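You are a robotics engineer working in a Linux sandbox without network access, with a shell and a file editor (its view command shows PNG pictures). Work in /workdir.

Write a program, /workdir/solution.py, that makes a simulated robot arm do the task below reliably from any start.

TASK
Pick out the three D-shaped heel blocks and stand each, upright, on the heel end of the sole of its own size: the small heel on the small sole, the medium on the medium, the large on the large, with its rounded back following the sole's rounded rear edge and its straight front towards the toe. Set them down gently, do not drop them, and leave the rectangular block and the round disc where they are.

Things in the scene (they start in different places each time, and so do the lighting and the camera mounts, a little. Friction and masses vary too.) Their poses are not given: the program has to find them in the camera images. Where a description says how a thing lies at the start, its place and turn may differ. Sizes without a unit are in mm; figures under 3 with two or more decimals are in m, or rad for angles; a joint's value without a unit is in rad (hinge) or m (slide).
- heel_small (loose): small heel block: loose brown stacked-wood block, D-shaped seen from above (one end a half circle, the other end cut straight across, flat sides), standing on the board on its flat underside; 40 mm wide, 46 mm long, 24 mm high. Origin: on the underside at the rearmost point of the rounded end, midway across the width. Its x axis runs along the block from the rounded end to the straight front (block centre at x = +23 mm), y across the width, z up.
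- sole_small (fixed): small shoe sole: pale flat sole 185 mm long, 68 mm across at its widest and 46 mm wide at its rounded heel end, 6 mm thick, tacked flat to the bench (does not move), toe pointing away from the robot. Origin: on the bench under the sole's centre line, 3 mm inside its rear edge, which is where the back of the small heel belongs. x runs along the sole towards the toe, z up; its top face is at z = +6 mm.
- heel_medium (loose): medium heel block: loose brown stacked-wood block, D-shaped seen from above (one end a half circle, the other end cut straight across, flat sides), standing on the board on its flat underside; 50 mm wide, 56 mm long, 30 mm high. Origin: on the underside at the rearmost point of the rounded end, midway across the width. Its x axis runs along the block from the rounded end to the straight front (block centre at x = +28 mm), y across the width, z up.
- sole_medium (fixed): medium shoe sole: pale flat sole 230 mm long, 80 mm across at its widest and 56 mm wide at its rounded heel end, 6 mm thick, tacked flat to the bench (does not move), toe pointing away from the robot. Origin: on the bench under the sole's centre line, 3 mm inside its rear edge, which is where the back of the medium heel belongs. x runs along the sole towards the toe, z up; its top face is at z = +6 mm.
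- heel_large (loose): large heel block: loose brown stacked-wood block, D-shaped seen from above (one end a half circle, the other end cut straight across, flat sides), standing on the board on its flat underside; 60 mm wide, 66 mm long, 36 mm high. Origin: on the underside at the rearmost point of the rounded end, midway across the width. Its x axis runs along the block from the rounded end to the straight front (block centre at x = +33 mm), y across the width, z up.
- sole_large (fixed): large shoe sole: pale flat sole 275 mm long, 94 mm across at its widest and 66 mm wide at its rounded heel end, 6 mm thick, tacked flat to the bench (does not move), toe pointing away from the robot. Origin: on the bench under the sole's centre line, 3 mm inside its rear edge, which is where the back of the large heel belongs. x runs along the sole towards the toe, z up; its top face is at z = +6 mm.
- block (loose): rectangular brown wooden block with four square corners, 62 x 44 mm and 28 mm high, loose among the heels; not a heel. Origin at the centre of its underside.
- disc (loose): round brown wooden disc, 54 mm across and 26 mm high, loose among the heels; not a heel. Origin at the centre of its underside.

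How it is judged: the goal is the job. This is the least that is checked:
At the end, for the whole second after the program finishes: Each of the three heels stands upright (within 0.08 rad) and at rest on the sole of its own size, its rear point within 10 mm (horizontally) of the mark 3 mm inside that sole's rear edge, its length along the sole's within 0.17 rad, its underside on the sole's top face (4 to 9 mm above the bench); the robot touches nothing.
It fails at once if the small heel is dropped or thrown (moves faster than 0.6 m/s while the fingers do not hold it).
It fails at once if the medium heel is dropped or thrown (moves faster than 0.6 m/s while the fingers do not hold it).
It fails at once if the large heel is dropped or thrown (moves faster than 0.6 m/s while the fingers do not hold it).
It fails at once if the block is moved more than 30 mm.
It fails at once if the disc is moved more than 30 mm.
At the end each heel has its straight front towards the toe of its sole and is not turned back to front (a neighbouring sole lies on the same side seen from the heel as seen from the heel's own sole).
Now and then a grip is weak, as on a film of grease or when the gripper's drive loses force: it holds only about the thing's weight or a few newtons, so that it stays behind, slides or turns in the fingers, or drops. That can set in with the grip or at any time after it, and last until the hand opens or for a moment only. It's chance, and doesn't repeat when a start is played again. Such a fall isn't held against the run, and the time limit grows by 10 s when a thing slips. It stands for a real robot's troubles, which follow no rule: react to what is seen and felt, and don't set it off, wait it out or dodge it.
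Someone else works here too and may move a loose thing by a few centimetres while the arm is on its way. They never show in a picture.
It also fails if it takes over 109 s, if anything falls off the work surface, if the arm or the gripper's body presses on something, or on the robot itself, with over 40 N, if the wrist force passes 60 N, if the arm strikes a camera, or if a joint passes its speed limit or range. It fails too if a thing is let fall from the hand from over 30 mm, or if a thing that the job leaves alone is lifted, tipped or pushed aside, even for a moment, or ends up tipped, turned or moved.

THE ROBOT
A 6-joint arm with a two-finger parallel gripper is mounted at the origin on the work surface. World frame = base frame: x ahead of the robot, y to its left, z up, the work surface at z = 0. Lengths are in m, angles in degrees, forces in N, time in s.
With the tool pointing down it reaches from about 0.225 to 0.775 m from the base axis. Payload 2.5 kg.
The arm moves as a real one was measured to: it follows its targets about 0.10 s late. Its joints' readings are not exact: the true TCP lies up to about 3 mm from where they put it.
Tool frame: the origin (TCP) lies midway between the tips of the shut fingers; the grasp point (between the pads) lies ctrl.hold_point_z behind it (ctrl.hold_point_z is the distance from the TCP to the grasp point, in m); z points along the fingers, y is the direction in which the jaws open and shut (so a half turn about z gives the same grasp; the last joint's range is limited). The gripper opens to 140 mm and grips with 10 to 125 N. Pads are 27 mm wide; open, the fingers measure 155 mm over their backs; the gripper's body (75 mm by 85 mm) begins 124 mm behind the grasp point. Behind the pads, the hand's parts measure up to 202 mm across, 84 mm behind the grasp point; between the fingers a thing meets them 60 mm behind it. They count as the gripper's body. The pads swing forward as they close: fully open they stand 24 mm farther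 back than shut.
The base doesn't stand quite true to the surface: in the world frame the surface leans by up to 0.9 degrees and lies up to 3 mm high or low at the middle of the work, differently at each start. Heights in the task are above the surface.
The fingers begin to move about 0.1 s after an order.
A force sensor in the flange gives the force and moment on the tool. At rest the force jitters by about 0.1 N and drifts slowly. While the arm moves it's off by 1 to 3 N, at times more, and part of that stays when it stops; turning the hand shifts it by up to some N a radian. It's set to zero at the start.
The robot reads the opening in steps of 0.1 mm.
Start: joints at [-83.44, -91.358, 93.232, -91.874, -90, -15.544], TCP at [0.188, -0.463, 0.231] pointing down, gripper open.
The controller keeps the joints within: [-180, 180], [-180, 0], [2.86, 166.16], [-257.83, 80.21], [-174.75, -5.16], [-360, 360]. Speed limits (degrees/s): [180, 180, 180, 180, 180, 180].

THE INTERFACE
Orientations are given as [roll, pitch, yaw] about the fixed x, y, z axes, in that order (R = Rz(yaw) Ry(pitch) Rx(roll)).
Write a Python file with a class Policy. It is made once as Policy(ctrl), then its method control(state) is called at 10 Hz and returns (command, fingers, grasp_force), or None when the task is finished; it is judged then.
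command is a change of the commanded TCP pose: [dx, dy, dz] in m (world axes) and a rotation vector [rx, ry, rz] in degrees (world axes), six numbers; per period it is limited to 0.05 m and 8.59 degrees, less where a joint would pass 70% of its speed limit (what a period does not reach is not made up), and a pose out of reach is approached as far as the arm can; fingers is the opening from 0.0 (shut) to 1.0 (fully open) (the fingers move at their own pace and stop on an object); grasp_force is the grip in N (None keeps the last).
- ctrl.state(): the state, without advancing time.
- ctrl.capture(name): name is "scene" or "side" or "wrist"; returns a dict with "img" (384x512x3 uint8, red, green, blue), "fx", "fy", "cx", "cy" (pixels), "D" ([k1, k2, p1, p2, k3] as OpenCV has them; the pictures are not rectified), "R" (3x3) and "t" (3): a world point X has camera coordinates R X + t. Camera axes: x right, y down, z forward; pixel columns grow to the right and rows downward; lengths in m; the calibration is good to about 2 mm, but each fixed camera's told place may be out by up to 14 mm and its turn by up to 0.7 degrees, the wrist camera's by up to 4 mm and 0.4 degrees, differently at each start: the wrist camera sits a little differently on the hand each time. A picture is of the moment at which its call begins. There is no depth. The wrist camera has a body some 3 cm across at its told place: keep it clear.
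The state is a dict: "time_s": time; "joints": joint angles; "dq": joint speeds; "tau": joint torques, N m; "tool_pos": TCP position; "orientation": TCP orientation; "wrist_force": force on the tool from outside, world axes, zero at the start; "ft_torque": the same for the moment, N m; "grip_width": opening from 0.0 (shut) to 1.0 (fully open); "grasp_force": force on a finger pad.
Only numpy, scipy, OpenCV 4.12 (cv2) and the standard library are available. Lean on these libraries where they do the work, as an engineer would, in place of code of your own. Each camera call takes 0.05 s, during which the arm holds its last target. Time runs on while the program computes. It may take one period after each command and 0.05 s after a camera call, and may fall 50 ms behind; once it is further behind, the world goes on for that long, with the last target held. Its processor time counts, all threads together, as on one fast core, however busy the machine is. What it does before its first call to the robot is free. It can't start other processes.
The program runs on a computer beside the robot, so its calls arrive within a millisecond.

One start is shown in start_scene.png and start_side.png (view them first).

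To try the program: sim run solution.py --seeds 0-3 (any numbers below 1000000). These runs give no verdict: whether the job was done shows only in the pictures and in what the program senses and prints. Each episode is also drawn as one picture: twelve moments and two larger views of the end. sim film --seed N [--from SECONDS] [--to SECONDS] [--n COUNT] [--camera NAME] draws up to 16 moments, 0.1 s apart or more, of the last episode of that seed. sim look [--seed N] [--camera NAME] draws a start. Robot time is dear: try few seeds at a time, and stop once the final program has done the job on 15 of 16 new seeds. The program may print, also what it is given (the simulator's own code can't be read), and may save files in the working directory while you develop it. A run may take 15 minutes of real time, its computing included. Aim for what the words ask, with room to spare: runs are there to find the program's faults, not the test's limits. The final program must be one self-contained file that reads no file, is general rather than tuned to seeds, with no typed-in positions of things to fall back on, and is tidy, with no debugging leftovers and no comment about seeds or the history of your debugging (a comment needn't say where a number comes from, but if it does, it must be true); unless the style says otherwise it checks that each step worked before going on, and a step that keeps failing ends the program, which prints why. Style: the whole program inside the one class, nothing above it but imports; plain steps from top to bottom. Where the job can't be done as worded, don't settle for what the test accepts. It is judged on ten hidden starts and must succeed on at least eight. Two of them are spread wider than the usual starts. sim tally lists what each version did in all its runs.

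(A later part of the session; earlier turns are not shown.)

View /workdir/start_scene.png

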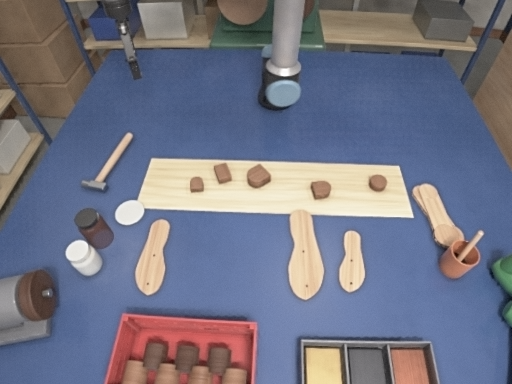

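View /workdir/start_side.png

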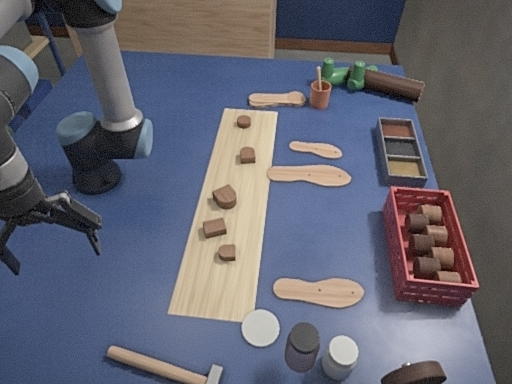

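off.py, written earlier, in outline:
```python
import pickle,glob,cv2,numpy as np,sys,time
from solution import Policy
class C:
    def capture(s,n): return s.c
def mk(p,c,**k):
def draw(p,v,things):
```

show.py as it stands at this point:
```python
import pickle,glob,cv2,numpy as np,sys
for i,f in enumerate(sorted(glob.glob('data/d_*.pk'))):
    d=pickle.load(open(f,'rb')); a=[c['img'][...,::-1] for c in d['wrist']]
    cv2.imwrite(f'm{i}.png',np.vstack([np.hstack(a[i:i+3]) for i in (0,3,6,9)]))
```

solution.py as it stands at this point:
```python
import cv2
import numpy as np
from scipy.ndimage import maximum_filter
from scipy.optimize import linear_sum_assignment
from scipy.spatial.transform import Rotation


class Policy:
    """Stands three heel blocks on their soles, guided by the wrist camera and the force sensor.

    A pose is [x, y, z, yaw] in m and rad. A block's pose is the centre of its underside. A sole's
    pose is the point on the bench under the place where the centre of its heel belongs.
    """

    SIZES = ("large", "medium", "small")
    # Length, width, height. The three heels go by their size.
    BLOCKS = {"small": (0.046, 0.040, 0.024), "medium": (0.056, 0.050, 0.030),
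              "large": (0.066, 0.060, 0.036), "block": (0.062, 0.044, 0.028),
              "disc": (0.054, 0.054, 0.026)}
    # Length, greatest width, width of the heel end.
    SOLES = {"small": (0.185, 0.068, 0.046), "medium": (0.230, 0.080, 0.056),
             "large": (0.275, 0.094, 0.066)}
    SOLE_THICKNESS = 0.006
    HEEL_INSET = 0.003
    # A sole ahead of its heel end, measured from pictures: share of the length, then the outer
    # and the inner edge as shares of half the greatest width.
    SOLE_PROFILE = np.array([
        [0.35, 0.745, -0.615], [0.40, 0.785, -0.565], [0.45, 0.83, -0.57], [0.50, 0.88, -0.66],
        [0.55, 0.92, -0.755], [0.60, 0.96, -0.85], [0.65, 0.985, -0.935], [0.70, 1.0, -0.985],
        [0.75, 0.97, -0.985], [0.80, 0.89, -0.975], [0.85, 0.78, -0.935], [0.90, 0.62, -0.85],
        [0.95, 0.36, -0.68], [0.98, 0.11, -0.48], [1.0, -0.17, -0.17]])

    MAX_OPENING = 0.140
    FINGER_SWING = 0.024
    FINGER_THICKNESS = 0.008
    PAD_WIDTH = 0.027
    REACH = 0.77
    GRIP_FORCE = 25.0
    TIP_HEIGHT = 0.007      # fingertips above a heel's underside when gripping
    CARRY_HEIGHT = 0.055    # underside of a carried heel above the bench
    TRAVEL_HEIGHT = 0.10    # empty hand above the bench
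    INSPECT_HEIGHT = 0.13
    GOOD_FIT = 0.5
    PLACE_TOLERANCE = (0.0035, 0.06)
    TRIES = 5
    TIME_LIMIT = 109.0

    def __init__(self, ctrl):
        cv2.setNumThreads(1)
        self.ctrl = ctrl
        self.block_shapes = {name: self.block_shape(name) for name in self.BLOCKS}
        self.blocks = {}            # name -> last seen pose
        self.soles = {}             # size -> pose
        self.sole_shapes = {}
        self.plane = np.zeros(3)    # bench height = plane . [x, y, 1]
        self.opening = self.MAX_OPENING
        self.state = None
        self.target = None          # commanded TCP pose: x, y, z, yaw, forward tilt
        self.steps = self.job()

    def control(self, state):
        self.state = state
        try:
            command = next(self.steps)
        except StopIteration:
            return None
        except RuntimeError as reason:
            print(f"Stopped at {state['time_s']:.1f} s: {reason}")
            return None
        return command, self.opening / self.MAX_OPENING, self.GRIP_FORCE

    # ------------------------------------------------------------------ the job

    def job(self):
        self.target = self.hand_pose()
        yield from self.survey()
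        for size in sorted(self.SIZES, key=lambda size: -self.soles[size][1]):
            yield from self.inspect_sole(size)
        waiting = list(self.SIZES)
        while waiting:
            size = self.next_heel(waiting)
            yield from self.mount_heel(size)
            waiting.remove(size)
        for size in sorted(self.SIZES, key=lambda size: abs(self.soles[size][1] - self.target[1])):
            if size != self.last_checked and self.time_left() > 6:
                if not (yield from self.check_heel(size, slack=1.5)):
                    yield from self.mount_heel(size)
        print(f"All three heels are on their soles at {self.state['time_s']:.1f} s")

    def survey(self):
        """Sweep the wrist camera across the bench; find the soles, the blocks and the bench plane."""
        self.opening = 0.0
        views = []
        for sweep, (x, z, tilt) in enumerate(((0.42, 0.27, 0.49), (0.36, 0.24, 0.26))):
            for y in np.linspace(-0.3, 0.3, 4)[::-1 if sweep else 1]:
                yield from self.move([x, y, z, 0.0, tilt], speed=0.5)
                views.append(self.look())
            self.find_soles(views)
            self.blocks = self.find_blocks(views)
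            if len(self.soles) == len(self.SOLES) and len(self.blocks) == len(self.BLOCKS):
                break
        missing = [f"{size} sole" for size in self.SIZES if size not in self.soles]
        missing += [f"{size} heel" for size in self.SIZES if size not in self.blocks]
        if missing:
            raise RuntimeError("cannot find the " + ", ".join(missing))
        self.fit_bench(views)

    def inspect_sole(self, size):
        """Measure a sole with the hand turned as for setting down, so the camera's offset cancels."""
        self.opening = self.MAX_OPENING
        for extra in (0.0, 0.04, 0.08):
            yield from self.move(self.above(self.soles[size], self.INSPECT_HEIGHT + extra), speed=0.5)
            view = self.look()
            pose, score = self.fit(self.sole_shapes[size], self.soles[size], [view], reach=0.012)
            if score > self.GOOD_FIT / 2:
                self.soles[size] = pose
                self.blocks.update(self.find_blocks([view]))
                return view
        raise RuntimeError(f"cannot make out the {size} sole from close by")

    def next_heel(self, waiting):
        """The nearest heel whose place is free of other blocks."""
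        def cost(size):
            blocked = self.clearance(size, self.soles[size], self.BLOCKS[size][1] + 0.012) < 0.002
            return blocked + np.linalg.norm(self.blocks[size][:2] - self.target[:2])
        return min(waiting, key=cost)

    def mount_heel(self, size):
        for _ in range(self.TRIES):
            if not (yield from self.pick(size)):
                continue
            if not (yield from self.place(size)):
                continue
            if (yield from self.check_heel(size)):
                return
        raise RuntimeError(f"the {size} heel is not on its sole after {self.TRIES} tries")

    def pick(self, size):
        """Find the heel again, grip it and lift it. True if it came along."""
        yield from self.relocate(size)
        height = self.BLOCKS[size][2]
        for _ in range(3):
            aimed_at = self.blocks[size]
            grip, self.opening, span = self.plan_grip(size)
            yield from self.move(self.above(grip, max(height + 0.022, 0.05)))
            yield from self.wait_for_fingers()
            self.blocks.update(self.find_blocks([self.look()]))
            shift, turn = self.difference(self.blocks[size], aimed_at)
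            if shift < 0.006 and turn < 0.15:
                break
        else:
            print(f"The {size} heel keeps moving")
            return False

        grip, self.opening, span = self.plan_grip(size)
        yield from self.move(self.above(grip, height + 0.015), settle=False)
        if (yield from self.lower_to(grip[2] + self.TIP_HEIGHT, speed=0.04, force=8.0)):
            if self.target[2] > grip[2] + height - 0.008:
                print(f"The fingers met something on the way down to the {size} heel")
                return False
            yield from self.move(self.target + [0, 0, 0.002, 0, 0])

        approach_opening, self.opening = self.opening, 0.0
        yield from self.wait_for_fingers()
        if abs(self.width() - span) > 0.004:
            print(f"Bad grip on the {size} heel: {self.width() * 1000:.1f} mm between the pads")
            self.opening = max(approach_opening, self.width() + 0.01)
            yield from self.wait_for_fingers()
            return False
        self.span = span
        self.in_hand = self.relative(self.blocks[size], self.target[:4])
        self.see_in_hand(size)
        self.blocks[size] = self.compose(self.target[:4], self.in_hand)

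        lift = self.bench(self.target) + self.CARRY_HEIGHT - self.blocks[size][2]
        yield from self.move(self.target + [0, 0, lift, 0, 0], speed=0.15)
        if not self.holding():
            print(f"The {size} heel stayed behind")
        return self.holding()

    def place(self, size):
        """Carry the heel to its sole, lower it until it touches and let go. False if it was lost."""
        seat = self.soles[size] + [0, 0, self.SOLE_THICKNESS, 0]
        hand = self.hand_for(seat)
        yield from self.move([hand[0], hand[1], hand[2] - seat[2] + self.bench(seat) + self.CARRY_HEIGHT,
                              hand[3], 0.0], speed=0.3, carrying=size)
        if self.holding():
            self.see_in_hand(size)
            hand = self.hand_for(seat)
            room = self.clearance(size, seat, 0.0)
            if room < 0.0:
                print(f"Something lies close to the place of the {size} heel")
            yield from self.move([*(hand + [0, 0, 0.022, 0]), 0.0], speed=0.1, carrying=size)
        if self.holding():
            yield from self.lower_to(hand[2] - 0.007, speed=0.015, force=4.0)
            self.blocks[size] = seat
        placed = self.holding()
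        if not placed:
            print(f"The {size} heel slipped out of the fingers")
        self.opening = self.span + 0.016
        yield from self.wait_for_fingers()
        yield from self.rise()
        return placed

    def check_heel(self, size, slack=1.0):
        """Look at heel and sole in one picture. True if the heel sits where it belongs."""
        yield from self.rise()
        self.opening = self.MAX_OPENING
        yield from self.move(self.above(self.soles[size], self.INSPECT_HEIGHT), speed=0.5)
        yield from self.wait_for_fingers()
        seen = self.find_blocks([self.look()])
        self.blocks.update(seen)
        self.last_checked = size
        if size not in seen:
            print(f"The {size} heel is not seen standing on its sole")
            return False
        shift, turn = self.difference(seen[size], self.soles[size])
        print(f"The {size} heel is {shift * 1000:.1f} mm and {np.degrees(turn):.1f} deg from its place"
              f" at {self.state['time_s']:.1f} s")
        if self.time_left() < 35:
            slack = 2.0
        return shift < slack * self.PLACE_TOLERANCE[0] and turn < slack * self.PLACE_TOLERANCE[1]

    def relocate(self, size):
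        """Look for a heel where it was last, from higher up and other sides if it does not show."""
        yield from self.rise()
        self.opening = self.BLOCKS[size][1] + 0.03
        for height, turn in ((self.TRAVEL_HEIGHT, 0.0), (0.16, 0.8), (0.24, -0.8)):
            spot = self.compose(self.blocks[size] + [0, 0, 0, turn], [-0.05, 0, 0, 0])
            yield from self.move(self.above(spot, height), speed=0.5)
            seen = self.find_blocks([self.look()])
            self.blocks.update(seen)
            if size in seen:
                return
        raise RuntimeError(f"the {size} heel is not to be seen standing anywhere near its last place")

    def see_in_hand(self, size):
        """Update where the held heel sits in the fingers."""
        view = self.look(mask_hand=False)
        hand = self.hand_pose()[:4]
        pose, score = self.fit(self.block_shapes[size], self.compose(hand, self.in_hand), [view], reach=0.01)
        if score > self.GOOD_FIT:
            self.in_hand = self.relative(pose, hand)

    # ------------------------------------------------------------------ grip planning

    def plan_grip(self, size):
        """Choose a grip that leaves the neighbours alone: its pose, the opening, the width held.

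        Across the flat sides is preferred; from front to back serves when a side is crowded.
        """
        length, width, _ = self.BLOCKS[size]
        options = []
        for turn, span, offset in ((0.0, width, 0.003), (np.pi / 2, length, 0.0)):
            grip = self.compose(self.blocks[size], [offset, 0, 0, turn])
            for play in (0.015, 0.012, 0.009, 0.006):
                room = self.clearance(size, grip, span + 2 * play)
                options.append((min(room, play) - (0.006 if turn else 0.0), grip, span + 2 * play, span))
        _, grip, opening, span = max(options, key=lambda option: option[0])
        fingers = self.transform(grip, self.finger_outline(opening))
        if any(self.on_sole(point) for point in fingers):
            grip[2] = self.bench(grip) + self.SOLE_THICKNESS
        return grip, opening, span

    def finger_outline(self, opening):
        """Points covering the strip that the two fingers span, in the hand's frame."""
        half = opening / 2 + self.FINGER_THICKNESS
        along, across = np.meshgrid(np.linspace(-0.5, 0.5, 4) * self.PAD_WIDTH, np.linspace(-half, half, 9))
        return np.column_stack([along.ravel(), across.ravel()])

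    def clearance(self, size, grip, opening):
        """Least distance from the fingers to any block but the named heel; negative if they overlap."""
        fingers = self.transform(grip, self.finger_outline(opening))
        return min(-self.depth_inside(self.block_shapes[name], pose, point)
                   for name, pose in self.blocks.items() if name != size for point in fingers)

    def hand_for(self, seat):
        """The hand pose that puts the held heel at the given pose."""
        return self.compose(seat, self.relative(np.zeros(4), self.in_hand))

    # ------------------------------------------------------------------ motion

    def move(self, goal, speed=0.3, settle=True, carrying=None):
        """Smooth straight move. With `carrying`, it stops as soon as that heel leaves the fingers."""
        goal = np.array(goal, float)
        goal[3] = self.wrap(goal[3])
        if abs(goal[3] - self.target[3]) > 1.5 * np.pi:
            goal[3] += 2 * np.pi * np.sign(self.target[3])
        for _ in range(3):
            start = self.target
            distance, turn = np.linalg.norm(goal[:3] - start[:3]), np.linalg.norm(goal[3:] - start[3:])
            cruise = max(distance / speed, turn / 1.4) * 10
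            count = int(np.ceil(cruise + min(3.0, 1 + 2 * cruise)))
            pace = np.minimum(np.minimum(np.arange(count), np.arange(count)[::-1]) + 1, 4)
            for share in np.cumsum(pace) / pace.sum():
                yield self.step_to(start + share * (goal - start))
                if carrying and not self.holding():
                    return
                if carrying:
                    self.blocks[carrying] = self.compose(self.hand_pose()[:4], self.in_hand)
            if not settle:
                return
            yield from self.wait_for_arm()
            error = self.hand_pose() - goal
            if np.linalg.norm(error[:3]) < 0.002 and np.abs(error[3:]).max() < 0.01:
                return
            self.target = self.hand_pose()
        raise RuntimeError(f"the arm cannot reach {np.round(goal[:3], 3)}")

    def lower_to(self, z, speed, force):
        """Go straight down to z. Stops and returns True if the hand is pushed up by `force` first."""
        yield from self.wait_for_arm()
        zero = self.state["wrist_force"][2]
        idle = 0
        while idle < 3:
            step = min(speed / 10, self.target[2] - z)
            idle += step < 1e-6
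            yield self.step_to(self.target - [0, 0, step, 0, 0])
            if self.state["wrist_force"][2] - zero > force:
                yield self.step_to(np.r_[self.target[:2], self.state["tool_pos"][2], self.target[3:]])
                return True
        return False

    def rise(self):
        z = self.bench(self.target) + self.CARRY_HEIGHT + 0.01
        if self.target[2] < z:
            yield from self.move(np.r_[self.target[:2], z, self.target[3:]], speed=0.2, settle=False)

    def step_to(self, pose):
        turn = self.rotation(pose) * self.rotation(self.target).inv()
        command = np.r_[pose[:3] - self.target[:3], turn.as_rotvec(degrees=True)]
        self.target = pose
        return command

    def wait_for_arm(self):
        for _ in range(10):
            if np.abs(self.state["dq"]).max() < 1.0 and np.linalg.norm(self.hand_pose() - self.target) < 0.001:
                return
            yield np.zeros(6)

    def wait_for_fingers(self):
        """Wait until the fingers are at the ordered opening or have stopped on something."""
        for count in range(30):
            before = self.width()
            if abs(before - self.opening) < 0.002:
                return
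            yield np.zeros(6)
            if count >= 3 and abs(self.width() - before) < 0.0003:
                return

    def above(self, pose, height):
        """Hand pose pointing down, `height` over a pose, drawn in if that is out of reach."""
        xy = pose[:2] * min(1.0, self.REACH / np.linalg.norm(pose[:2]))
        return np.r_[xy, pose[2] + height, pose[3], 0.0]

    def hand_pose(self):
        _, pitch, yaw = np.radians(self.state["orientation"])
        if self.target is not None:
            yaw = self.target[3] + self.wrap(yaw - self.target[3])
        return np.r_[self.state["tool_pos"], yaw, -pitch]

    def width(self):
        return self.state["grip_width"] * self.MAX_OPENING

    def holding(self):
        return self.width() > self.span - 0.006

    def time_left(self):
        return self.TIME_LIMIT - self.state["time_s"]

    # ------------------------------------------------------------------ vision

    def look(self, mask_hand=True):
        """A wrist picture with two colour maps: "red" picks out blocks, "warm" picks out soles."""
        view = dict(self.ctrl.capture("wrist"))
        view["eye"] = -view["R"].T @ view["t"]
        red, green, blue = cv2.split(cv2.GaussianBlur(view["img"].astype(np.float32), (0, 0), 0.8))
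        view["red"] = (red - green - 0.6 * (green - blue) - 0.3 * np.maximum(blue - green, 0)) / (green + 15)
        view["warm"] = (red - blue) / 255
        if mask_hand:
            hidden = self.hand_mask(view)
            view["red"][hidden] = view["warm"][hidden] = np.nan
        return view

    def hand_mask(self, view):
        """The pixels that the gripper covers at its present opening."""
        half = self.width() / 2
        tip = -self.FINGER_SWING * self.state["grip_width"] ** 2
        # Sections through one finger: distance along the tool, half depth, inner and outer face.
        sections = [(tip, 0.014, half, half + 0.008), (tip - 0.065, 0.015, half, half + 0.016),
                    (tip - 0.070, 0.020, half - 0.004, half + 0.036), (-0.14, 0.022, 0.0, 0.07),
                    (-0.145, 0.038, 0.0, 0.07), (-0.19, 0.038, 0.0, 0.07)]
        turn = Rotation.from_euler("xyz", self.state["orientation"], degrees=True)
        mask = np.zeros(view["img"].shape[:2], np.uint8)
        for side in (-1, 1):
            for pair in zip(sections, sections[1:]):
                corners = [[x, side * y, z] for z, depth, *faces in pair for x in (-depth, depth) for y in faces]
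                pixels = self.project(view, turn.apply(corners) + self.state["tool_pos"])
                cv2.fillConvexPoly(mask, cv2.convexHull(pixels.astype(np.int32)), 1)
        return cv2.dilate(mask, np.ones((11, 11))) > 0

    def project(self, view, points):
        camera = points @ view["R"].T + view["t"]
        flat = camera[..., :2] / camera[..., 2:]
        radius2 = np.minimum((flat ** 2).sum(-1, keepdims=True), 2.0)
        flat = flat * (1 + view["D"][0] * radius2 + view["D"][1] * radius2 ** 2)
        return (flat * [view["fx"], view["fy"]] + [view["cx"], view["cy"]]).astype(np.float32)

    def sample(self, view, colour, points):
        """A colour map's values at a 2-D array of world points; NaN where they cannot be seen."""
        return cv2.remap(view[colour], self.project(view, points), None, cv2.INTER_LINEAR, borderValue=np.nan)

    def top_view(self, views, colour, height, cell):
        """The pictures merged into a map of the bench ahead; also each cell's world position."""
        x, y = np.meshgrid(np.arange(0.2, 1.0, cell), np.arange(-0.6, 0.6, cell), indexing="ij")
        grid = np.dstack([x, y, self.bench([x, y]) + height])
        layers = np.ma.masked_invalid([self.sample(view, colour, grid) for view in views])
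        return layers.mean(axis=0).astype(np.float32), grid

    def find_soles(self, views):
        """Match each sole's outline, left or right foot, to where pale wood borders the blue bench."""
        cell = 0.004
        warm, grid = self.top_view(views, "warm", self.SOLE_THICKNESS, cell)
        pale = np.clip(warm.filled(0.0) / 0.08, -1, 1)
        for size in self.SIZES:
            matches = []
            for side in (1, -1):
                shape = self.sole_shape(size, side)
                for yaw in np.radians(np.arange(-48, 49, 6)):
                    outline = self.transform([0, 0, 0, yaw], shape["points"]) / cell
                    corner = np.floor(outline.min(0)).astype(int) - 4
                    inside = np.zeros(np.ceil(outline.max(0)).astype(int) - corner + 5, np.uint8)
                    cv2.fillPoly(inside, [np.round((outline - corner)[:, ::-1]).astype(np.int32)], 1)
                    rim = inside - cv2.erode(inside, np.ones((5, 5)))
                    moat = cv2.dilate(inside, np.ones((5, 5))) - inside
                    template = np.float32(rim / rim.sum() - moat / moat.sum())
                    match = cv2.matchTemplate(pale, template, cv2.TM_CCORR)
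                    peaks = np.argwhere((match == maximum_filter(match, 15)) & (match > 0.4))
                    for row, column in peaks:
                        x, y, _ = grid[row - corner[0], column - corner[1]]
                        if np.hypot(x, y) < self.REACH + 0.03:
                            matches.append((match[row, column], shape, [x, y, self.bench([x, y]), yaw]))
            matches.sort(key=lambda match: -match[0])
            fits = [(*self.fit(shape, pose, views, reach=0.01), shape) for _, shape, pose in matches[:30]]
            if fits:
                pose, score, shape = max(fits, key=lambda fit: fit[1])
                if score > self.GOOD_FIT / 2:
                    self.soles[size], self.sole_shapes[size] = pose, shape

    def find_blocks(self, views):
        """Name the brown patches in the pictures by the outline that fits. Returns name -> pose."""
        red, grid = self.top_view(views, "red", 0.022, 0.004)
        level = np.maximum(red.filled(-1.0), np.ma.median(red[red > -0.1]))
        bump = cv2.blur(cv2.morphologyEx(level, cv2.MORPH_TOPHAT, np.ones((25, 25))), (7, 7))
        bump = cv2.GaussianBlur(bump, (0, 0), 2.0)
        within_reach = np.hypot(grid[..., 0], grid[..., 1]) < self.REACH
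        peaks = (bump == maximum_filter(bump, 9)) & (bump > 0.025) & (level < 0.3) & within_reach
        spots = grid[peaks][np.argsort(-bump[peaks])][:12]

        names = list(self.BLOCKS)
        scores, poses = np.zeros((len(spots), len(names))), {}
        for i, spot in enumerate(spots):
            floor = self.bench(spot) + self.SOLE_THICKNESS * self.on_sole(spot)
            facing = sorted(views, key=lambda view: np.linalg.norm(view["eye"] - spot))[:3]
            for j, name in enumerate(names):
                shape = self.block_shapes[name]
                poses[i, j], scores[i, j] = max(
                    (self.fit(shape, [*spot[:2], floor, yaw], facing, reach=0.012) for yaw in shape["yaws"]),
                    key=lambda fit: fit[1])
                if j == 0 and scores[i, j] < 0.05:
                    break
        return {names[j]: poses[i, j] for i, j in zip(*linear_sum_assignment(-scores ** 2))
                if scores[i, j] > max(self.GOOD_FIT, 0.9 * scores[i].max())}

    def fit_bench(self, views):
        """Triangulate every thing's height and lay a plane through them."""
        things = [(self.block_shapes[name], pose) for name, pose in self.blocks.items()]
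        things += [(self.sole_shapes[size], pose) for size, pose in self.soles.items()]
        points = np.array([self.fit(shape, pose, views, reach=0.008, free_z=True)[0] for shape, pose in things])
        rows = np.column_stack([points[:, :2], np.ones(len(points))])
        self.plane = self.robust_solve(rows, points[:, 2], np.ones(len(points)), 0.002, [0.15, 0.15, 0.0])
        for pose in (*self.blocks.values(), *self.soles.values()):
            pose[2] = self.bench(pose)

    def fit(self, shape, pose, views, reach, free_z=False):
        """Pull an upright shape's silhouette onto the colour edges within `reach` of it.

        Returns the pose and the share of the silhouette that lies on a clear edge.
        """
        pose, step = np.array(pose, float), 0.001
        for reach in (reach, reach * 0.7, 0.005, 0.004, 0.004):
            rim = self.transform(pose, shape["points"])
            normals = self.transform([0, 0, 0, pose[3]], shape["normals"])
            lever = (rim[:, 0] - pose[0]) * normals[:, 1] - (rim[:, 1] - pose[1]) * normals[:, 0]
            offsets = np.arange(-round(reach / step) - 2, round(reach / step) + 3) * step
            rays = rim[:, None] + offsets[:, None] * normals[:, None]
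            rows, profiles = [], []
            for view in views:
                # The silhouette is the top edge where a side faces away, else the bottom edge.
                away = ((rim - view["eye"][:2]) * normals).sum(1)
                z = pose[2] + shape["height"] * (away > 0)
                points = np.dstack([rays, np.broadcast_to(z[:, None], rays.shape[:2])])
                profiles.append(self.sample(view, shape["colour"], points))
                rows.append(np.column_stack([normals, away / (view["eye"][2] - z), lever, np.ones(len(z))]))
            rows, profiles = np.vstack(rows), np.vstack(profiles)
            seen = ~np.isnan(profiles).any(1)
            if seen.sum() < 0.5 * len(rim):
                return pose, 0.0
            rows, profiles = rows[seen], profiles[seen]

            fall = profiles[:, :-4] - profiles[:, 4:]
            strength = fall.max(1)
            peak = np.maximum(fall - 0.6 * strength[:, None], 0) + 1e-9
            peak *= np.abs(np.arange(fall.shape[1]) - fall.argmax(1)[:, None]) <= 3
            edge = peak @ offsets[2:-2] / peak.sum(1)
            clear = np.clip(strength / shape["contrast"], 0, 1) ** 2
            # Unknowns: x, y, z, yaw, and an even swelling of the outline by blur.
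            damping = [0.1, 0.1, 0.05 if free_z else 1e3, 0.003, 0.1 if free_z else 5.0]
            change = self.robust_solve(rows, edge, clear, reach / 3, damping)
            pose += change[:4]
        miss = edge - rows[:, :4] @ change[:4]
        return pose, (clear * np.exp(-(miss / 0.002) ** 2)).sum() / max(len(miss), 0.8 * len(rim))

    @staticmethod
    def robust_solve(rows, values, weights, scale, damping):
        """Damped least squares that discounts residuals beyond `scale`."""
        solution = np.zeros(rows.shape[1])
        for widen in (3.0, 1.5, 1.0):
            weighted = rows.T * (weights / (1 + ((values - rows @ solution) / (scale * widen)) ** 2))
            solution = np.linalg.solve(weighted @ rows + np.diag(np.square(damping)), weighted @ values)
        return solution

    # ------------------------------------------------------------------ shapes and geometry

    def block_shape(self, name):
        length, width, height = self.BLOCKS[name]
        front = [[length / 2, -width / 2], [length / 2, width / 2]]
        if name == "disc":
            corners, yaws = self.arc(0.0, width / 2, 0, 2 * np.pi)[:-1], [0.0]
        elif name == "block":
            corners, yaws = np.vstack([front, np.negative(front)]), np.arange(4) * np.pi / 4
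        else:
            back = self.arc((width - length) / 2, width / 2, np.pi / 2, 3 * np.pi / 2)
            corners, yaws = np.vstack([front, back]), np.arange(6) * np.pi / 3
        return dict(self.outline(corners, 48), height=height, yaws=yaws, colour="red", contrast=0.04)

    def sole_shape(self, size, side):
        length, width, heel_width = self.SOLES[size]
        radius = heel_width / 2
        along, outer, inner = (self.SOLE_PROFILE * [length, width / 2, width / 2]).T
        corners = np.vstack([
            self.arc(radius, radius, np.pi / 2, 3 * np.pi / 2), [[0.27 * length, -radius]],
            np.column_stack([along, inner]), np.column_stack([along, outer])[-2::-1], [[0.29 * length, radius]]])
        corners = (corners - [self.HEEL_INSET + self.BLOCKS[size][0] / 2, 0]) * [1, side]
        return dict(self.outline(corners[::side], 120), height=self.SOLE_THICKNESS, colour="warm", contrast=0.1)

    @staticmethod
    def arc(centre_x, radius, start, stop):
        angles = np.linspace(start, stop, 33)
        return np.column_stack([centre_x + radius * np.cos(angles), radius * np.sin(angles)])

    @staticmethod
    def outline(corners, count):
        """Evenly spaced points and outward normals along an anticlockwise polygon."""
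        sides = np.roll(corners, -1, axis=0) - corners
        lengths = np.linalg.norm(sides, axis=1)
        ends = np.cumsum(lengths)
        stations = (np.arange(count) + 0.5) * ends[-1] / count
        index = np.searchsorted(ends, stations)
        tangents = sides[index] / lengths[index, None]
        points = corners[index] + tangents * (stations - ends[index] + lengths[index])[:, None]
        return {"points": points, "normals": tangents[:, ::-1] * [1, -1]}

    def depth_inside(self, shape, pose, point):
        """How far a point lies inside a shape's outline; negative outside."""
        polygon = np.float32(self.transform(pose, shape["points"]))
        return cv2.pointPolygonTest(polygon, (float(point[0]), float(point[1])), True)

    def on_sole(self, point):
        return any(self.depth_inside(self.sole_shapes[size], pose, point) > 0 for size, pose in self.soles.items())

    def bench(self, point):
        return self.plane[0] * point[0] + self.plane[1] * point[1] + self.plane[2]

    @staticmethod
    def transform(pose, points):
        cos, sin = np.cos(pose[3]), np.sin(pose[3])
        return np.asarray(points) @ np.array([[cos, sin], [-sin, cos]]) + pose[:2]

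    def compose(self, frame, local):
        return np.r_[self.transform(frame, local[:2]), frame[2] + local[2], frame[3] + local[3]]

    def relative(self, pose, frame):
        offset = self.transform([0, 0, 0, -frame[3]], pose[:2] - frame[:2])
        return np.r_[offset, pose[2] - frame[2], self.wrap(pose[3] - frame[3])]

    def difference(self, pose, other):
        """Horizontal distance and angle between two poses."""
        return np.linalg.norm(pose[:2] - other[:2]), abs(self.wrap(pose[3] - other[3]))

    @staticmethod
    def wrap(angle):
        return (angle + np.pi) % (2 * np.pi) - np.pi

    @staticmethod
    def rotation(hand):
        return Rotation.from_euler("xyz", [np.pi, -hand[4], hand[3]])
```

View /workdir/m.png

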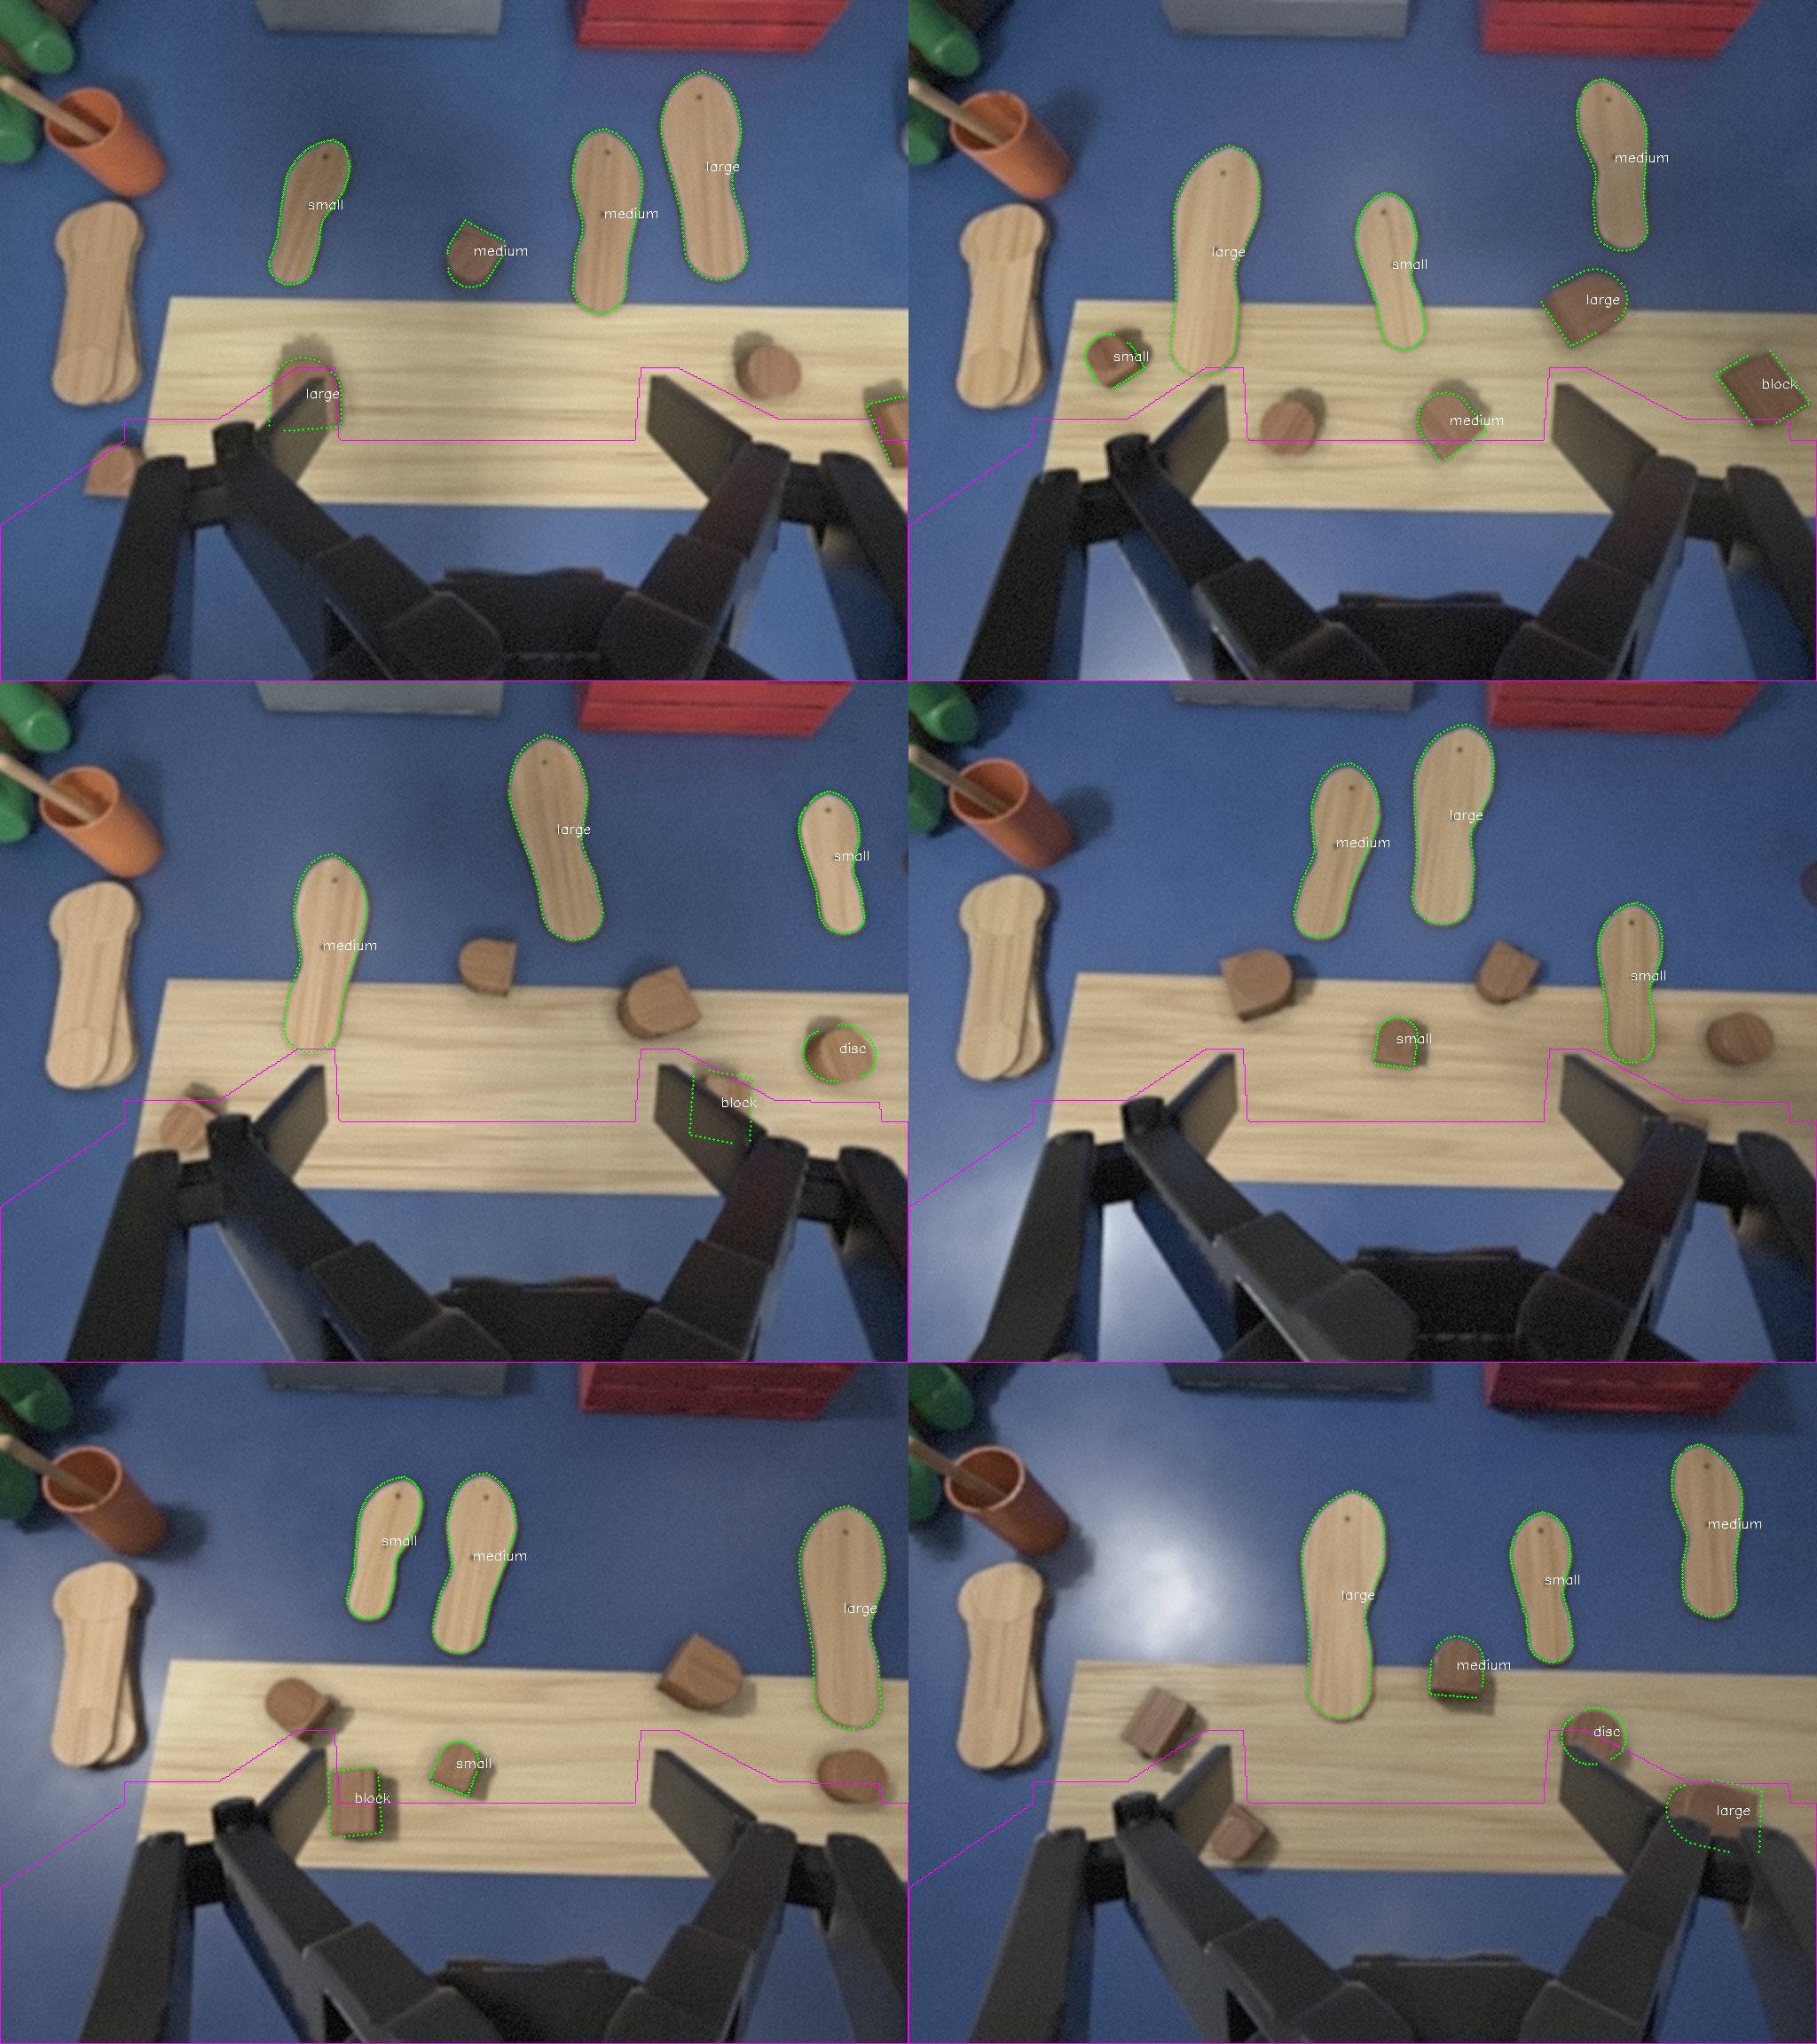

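```bash
cd /workdir; python3 - <<'E'
s=open('solution.py').read()
a=s.index("        sections = [(tip"); b=s.index("        turn = Rotation.from_euler(\"xyz\", self.state")
s=s[:a]+'''        sections = [(tip, 0.014, half, half + 0.008), (tip - 0.065, 0.014, half, half + 0.012),
                    (tip - 0.070, 0.018, half - 0.002, half + 0.036), (-0.165, 0.018, 0.008, 0.06),
                    (-0.17, 0.03, 0.0, 0.06), (-0.19, 0.03, 0.0, 0.06)]
'''+s[b:]
open('solution.py','w').write(s)
E
cat > off2.py <<'E'
from off import *
T=[]
for f in sorted(glob.glob('data/d_*.pk')):
    d=pickle.load(open(f,'rb')); p=Policy(C()); V=[mk(p,c) for c in d['wrist']]
    p.find_soles(V[:4]); row=[]
    for k in (1,2,6,7):
      v=V[k]; b=p.find_blocks([v])
      for n,q in list(b.items())[:2]:
        sh=p.block_shapes[n]; q,s=p.fit(sh,q,[v],.005)
        u=p.project(v,q[:3]+[0,0,.015]).astype(int); r=28 if k<4 else 48
        t=[]
        for im in (v['img'][...,::-1],cv2.applyColorMap(np.clip((np.nan_to_num(v['red'])+.2)*255/.4,0,255).astype(np.uint8),cv2.COLORMAP_TURBO)):
            im=cv2.resize(cv2.getRectSubPix(np.ascontiguousarray(im),(2*r+1,2*r+1),(float(u[0]),float(u[1]))),(250,250),interpolation=cv2.INTER_CUBIC)
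            rim=p.transform(q,sh['points']); N=p.transform([0,0,0,q[3]],sh['normals'])
            z=q[2]+sh['height']*(((rim-v['eye'][:2])*N).sum(1)>0)
            for a in (p.project(v,np.c_[rim,z])-u+r+.5)*250/(2*r+1): cv2.circle(im,(int(a[0]),int(a[1])),1,(255,255,255),-1)
            cv2.putText(im,'%s %.2f'%(n,s),(3,15),0,.5,(255,255,255)); t.append(im)
        T.append(np.hstack(t))
T=T[::2][:24]; T+=[T[0]*0]*(24-len(T))
cv2.imwrite('m.png',np.vstack([np.hstack(T[i:i+4]) for i in range(0,24,4)]))
cv2.imwrite('m0.png',draw(p,V[2],[]))
E
python3 off2.py
```

View /workdir/m.png

View /workdir/m0.png

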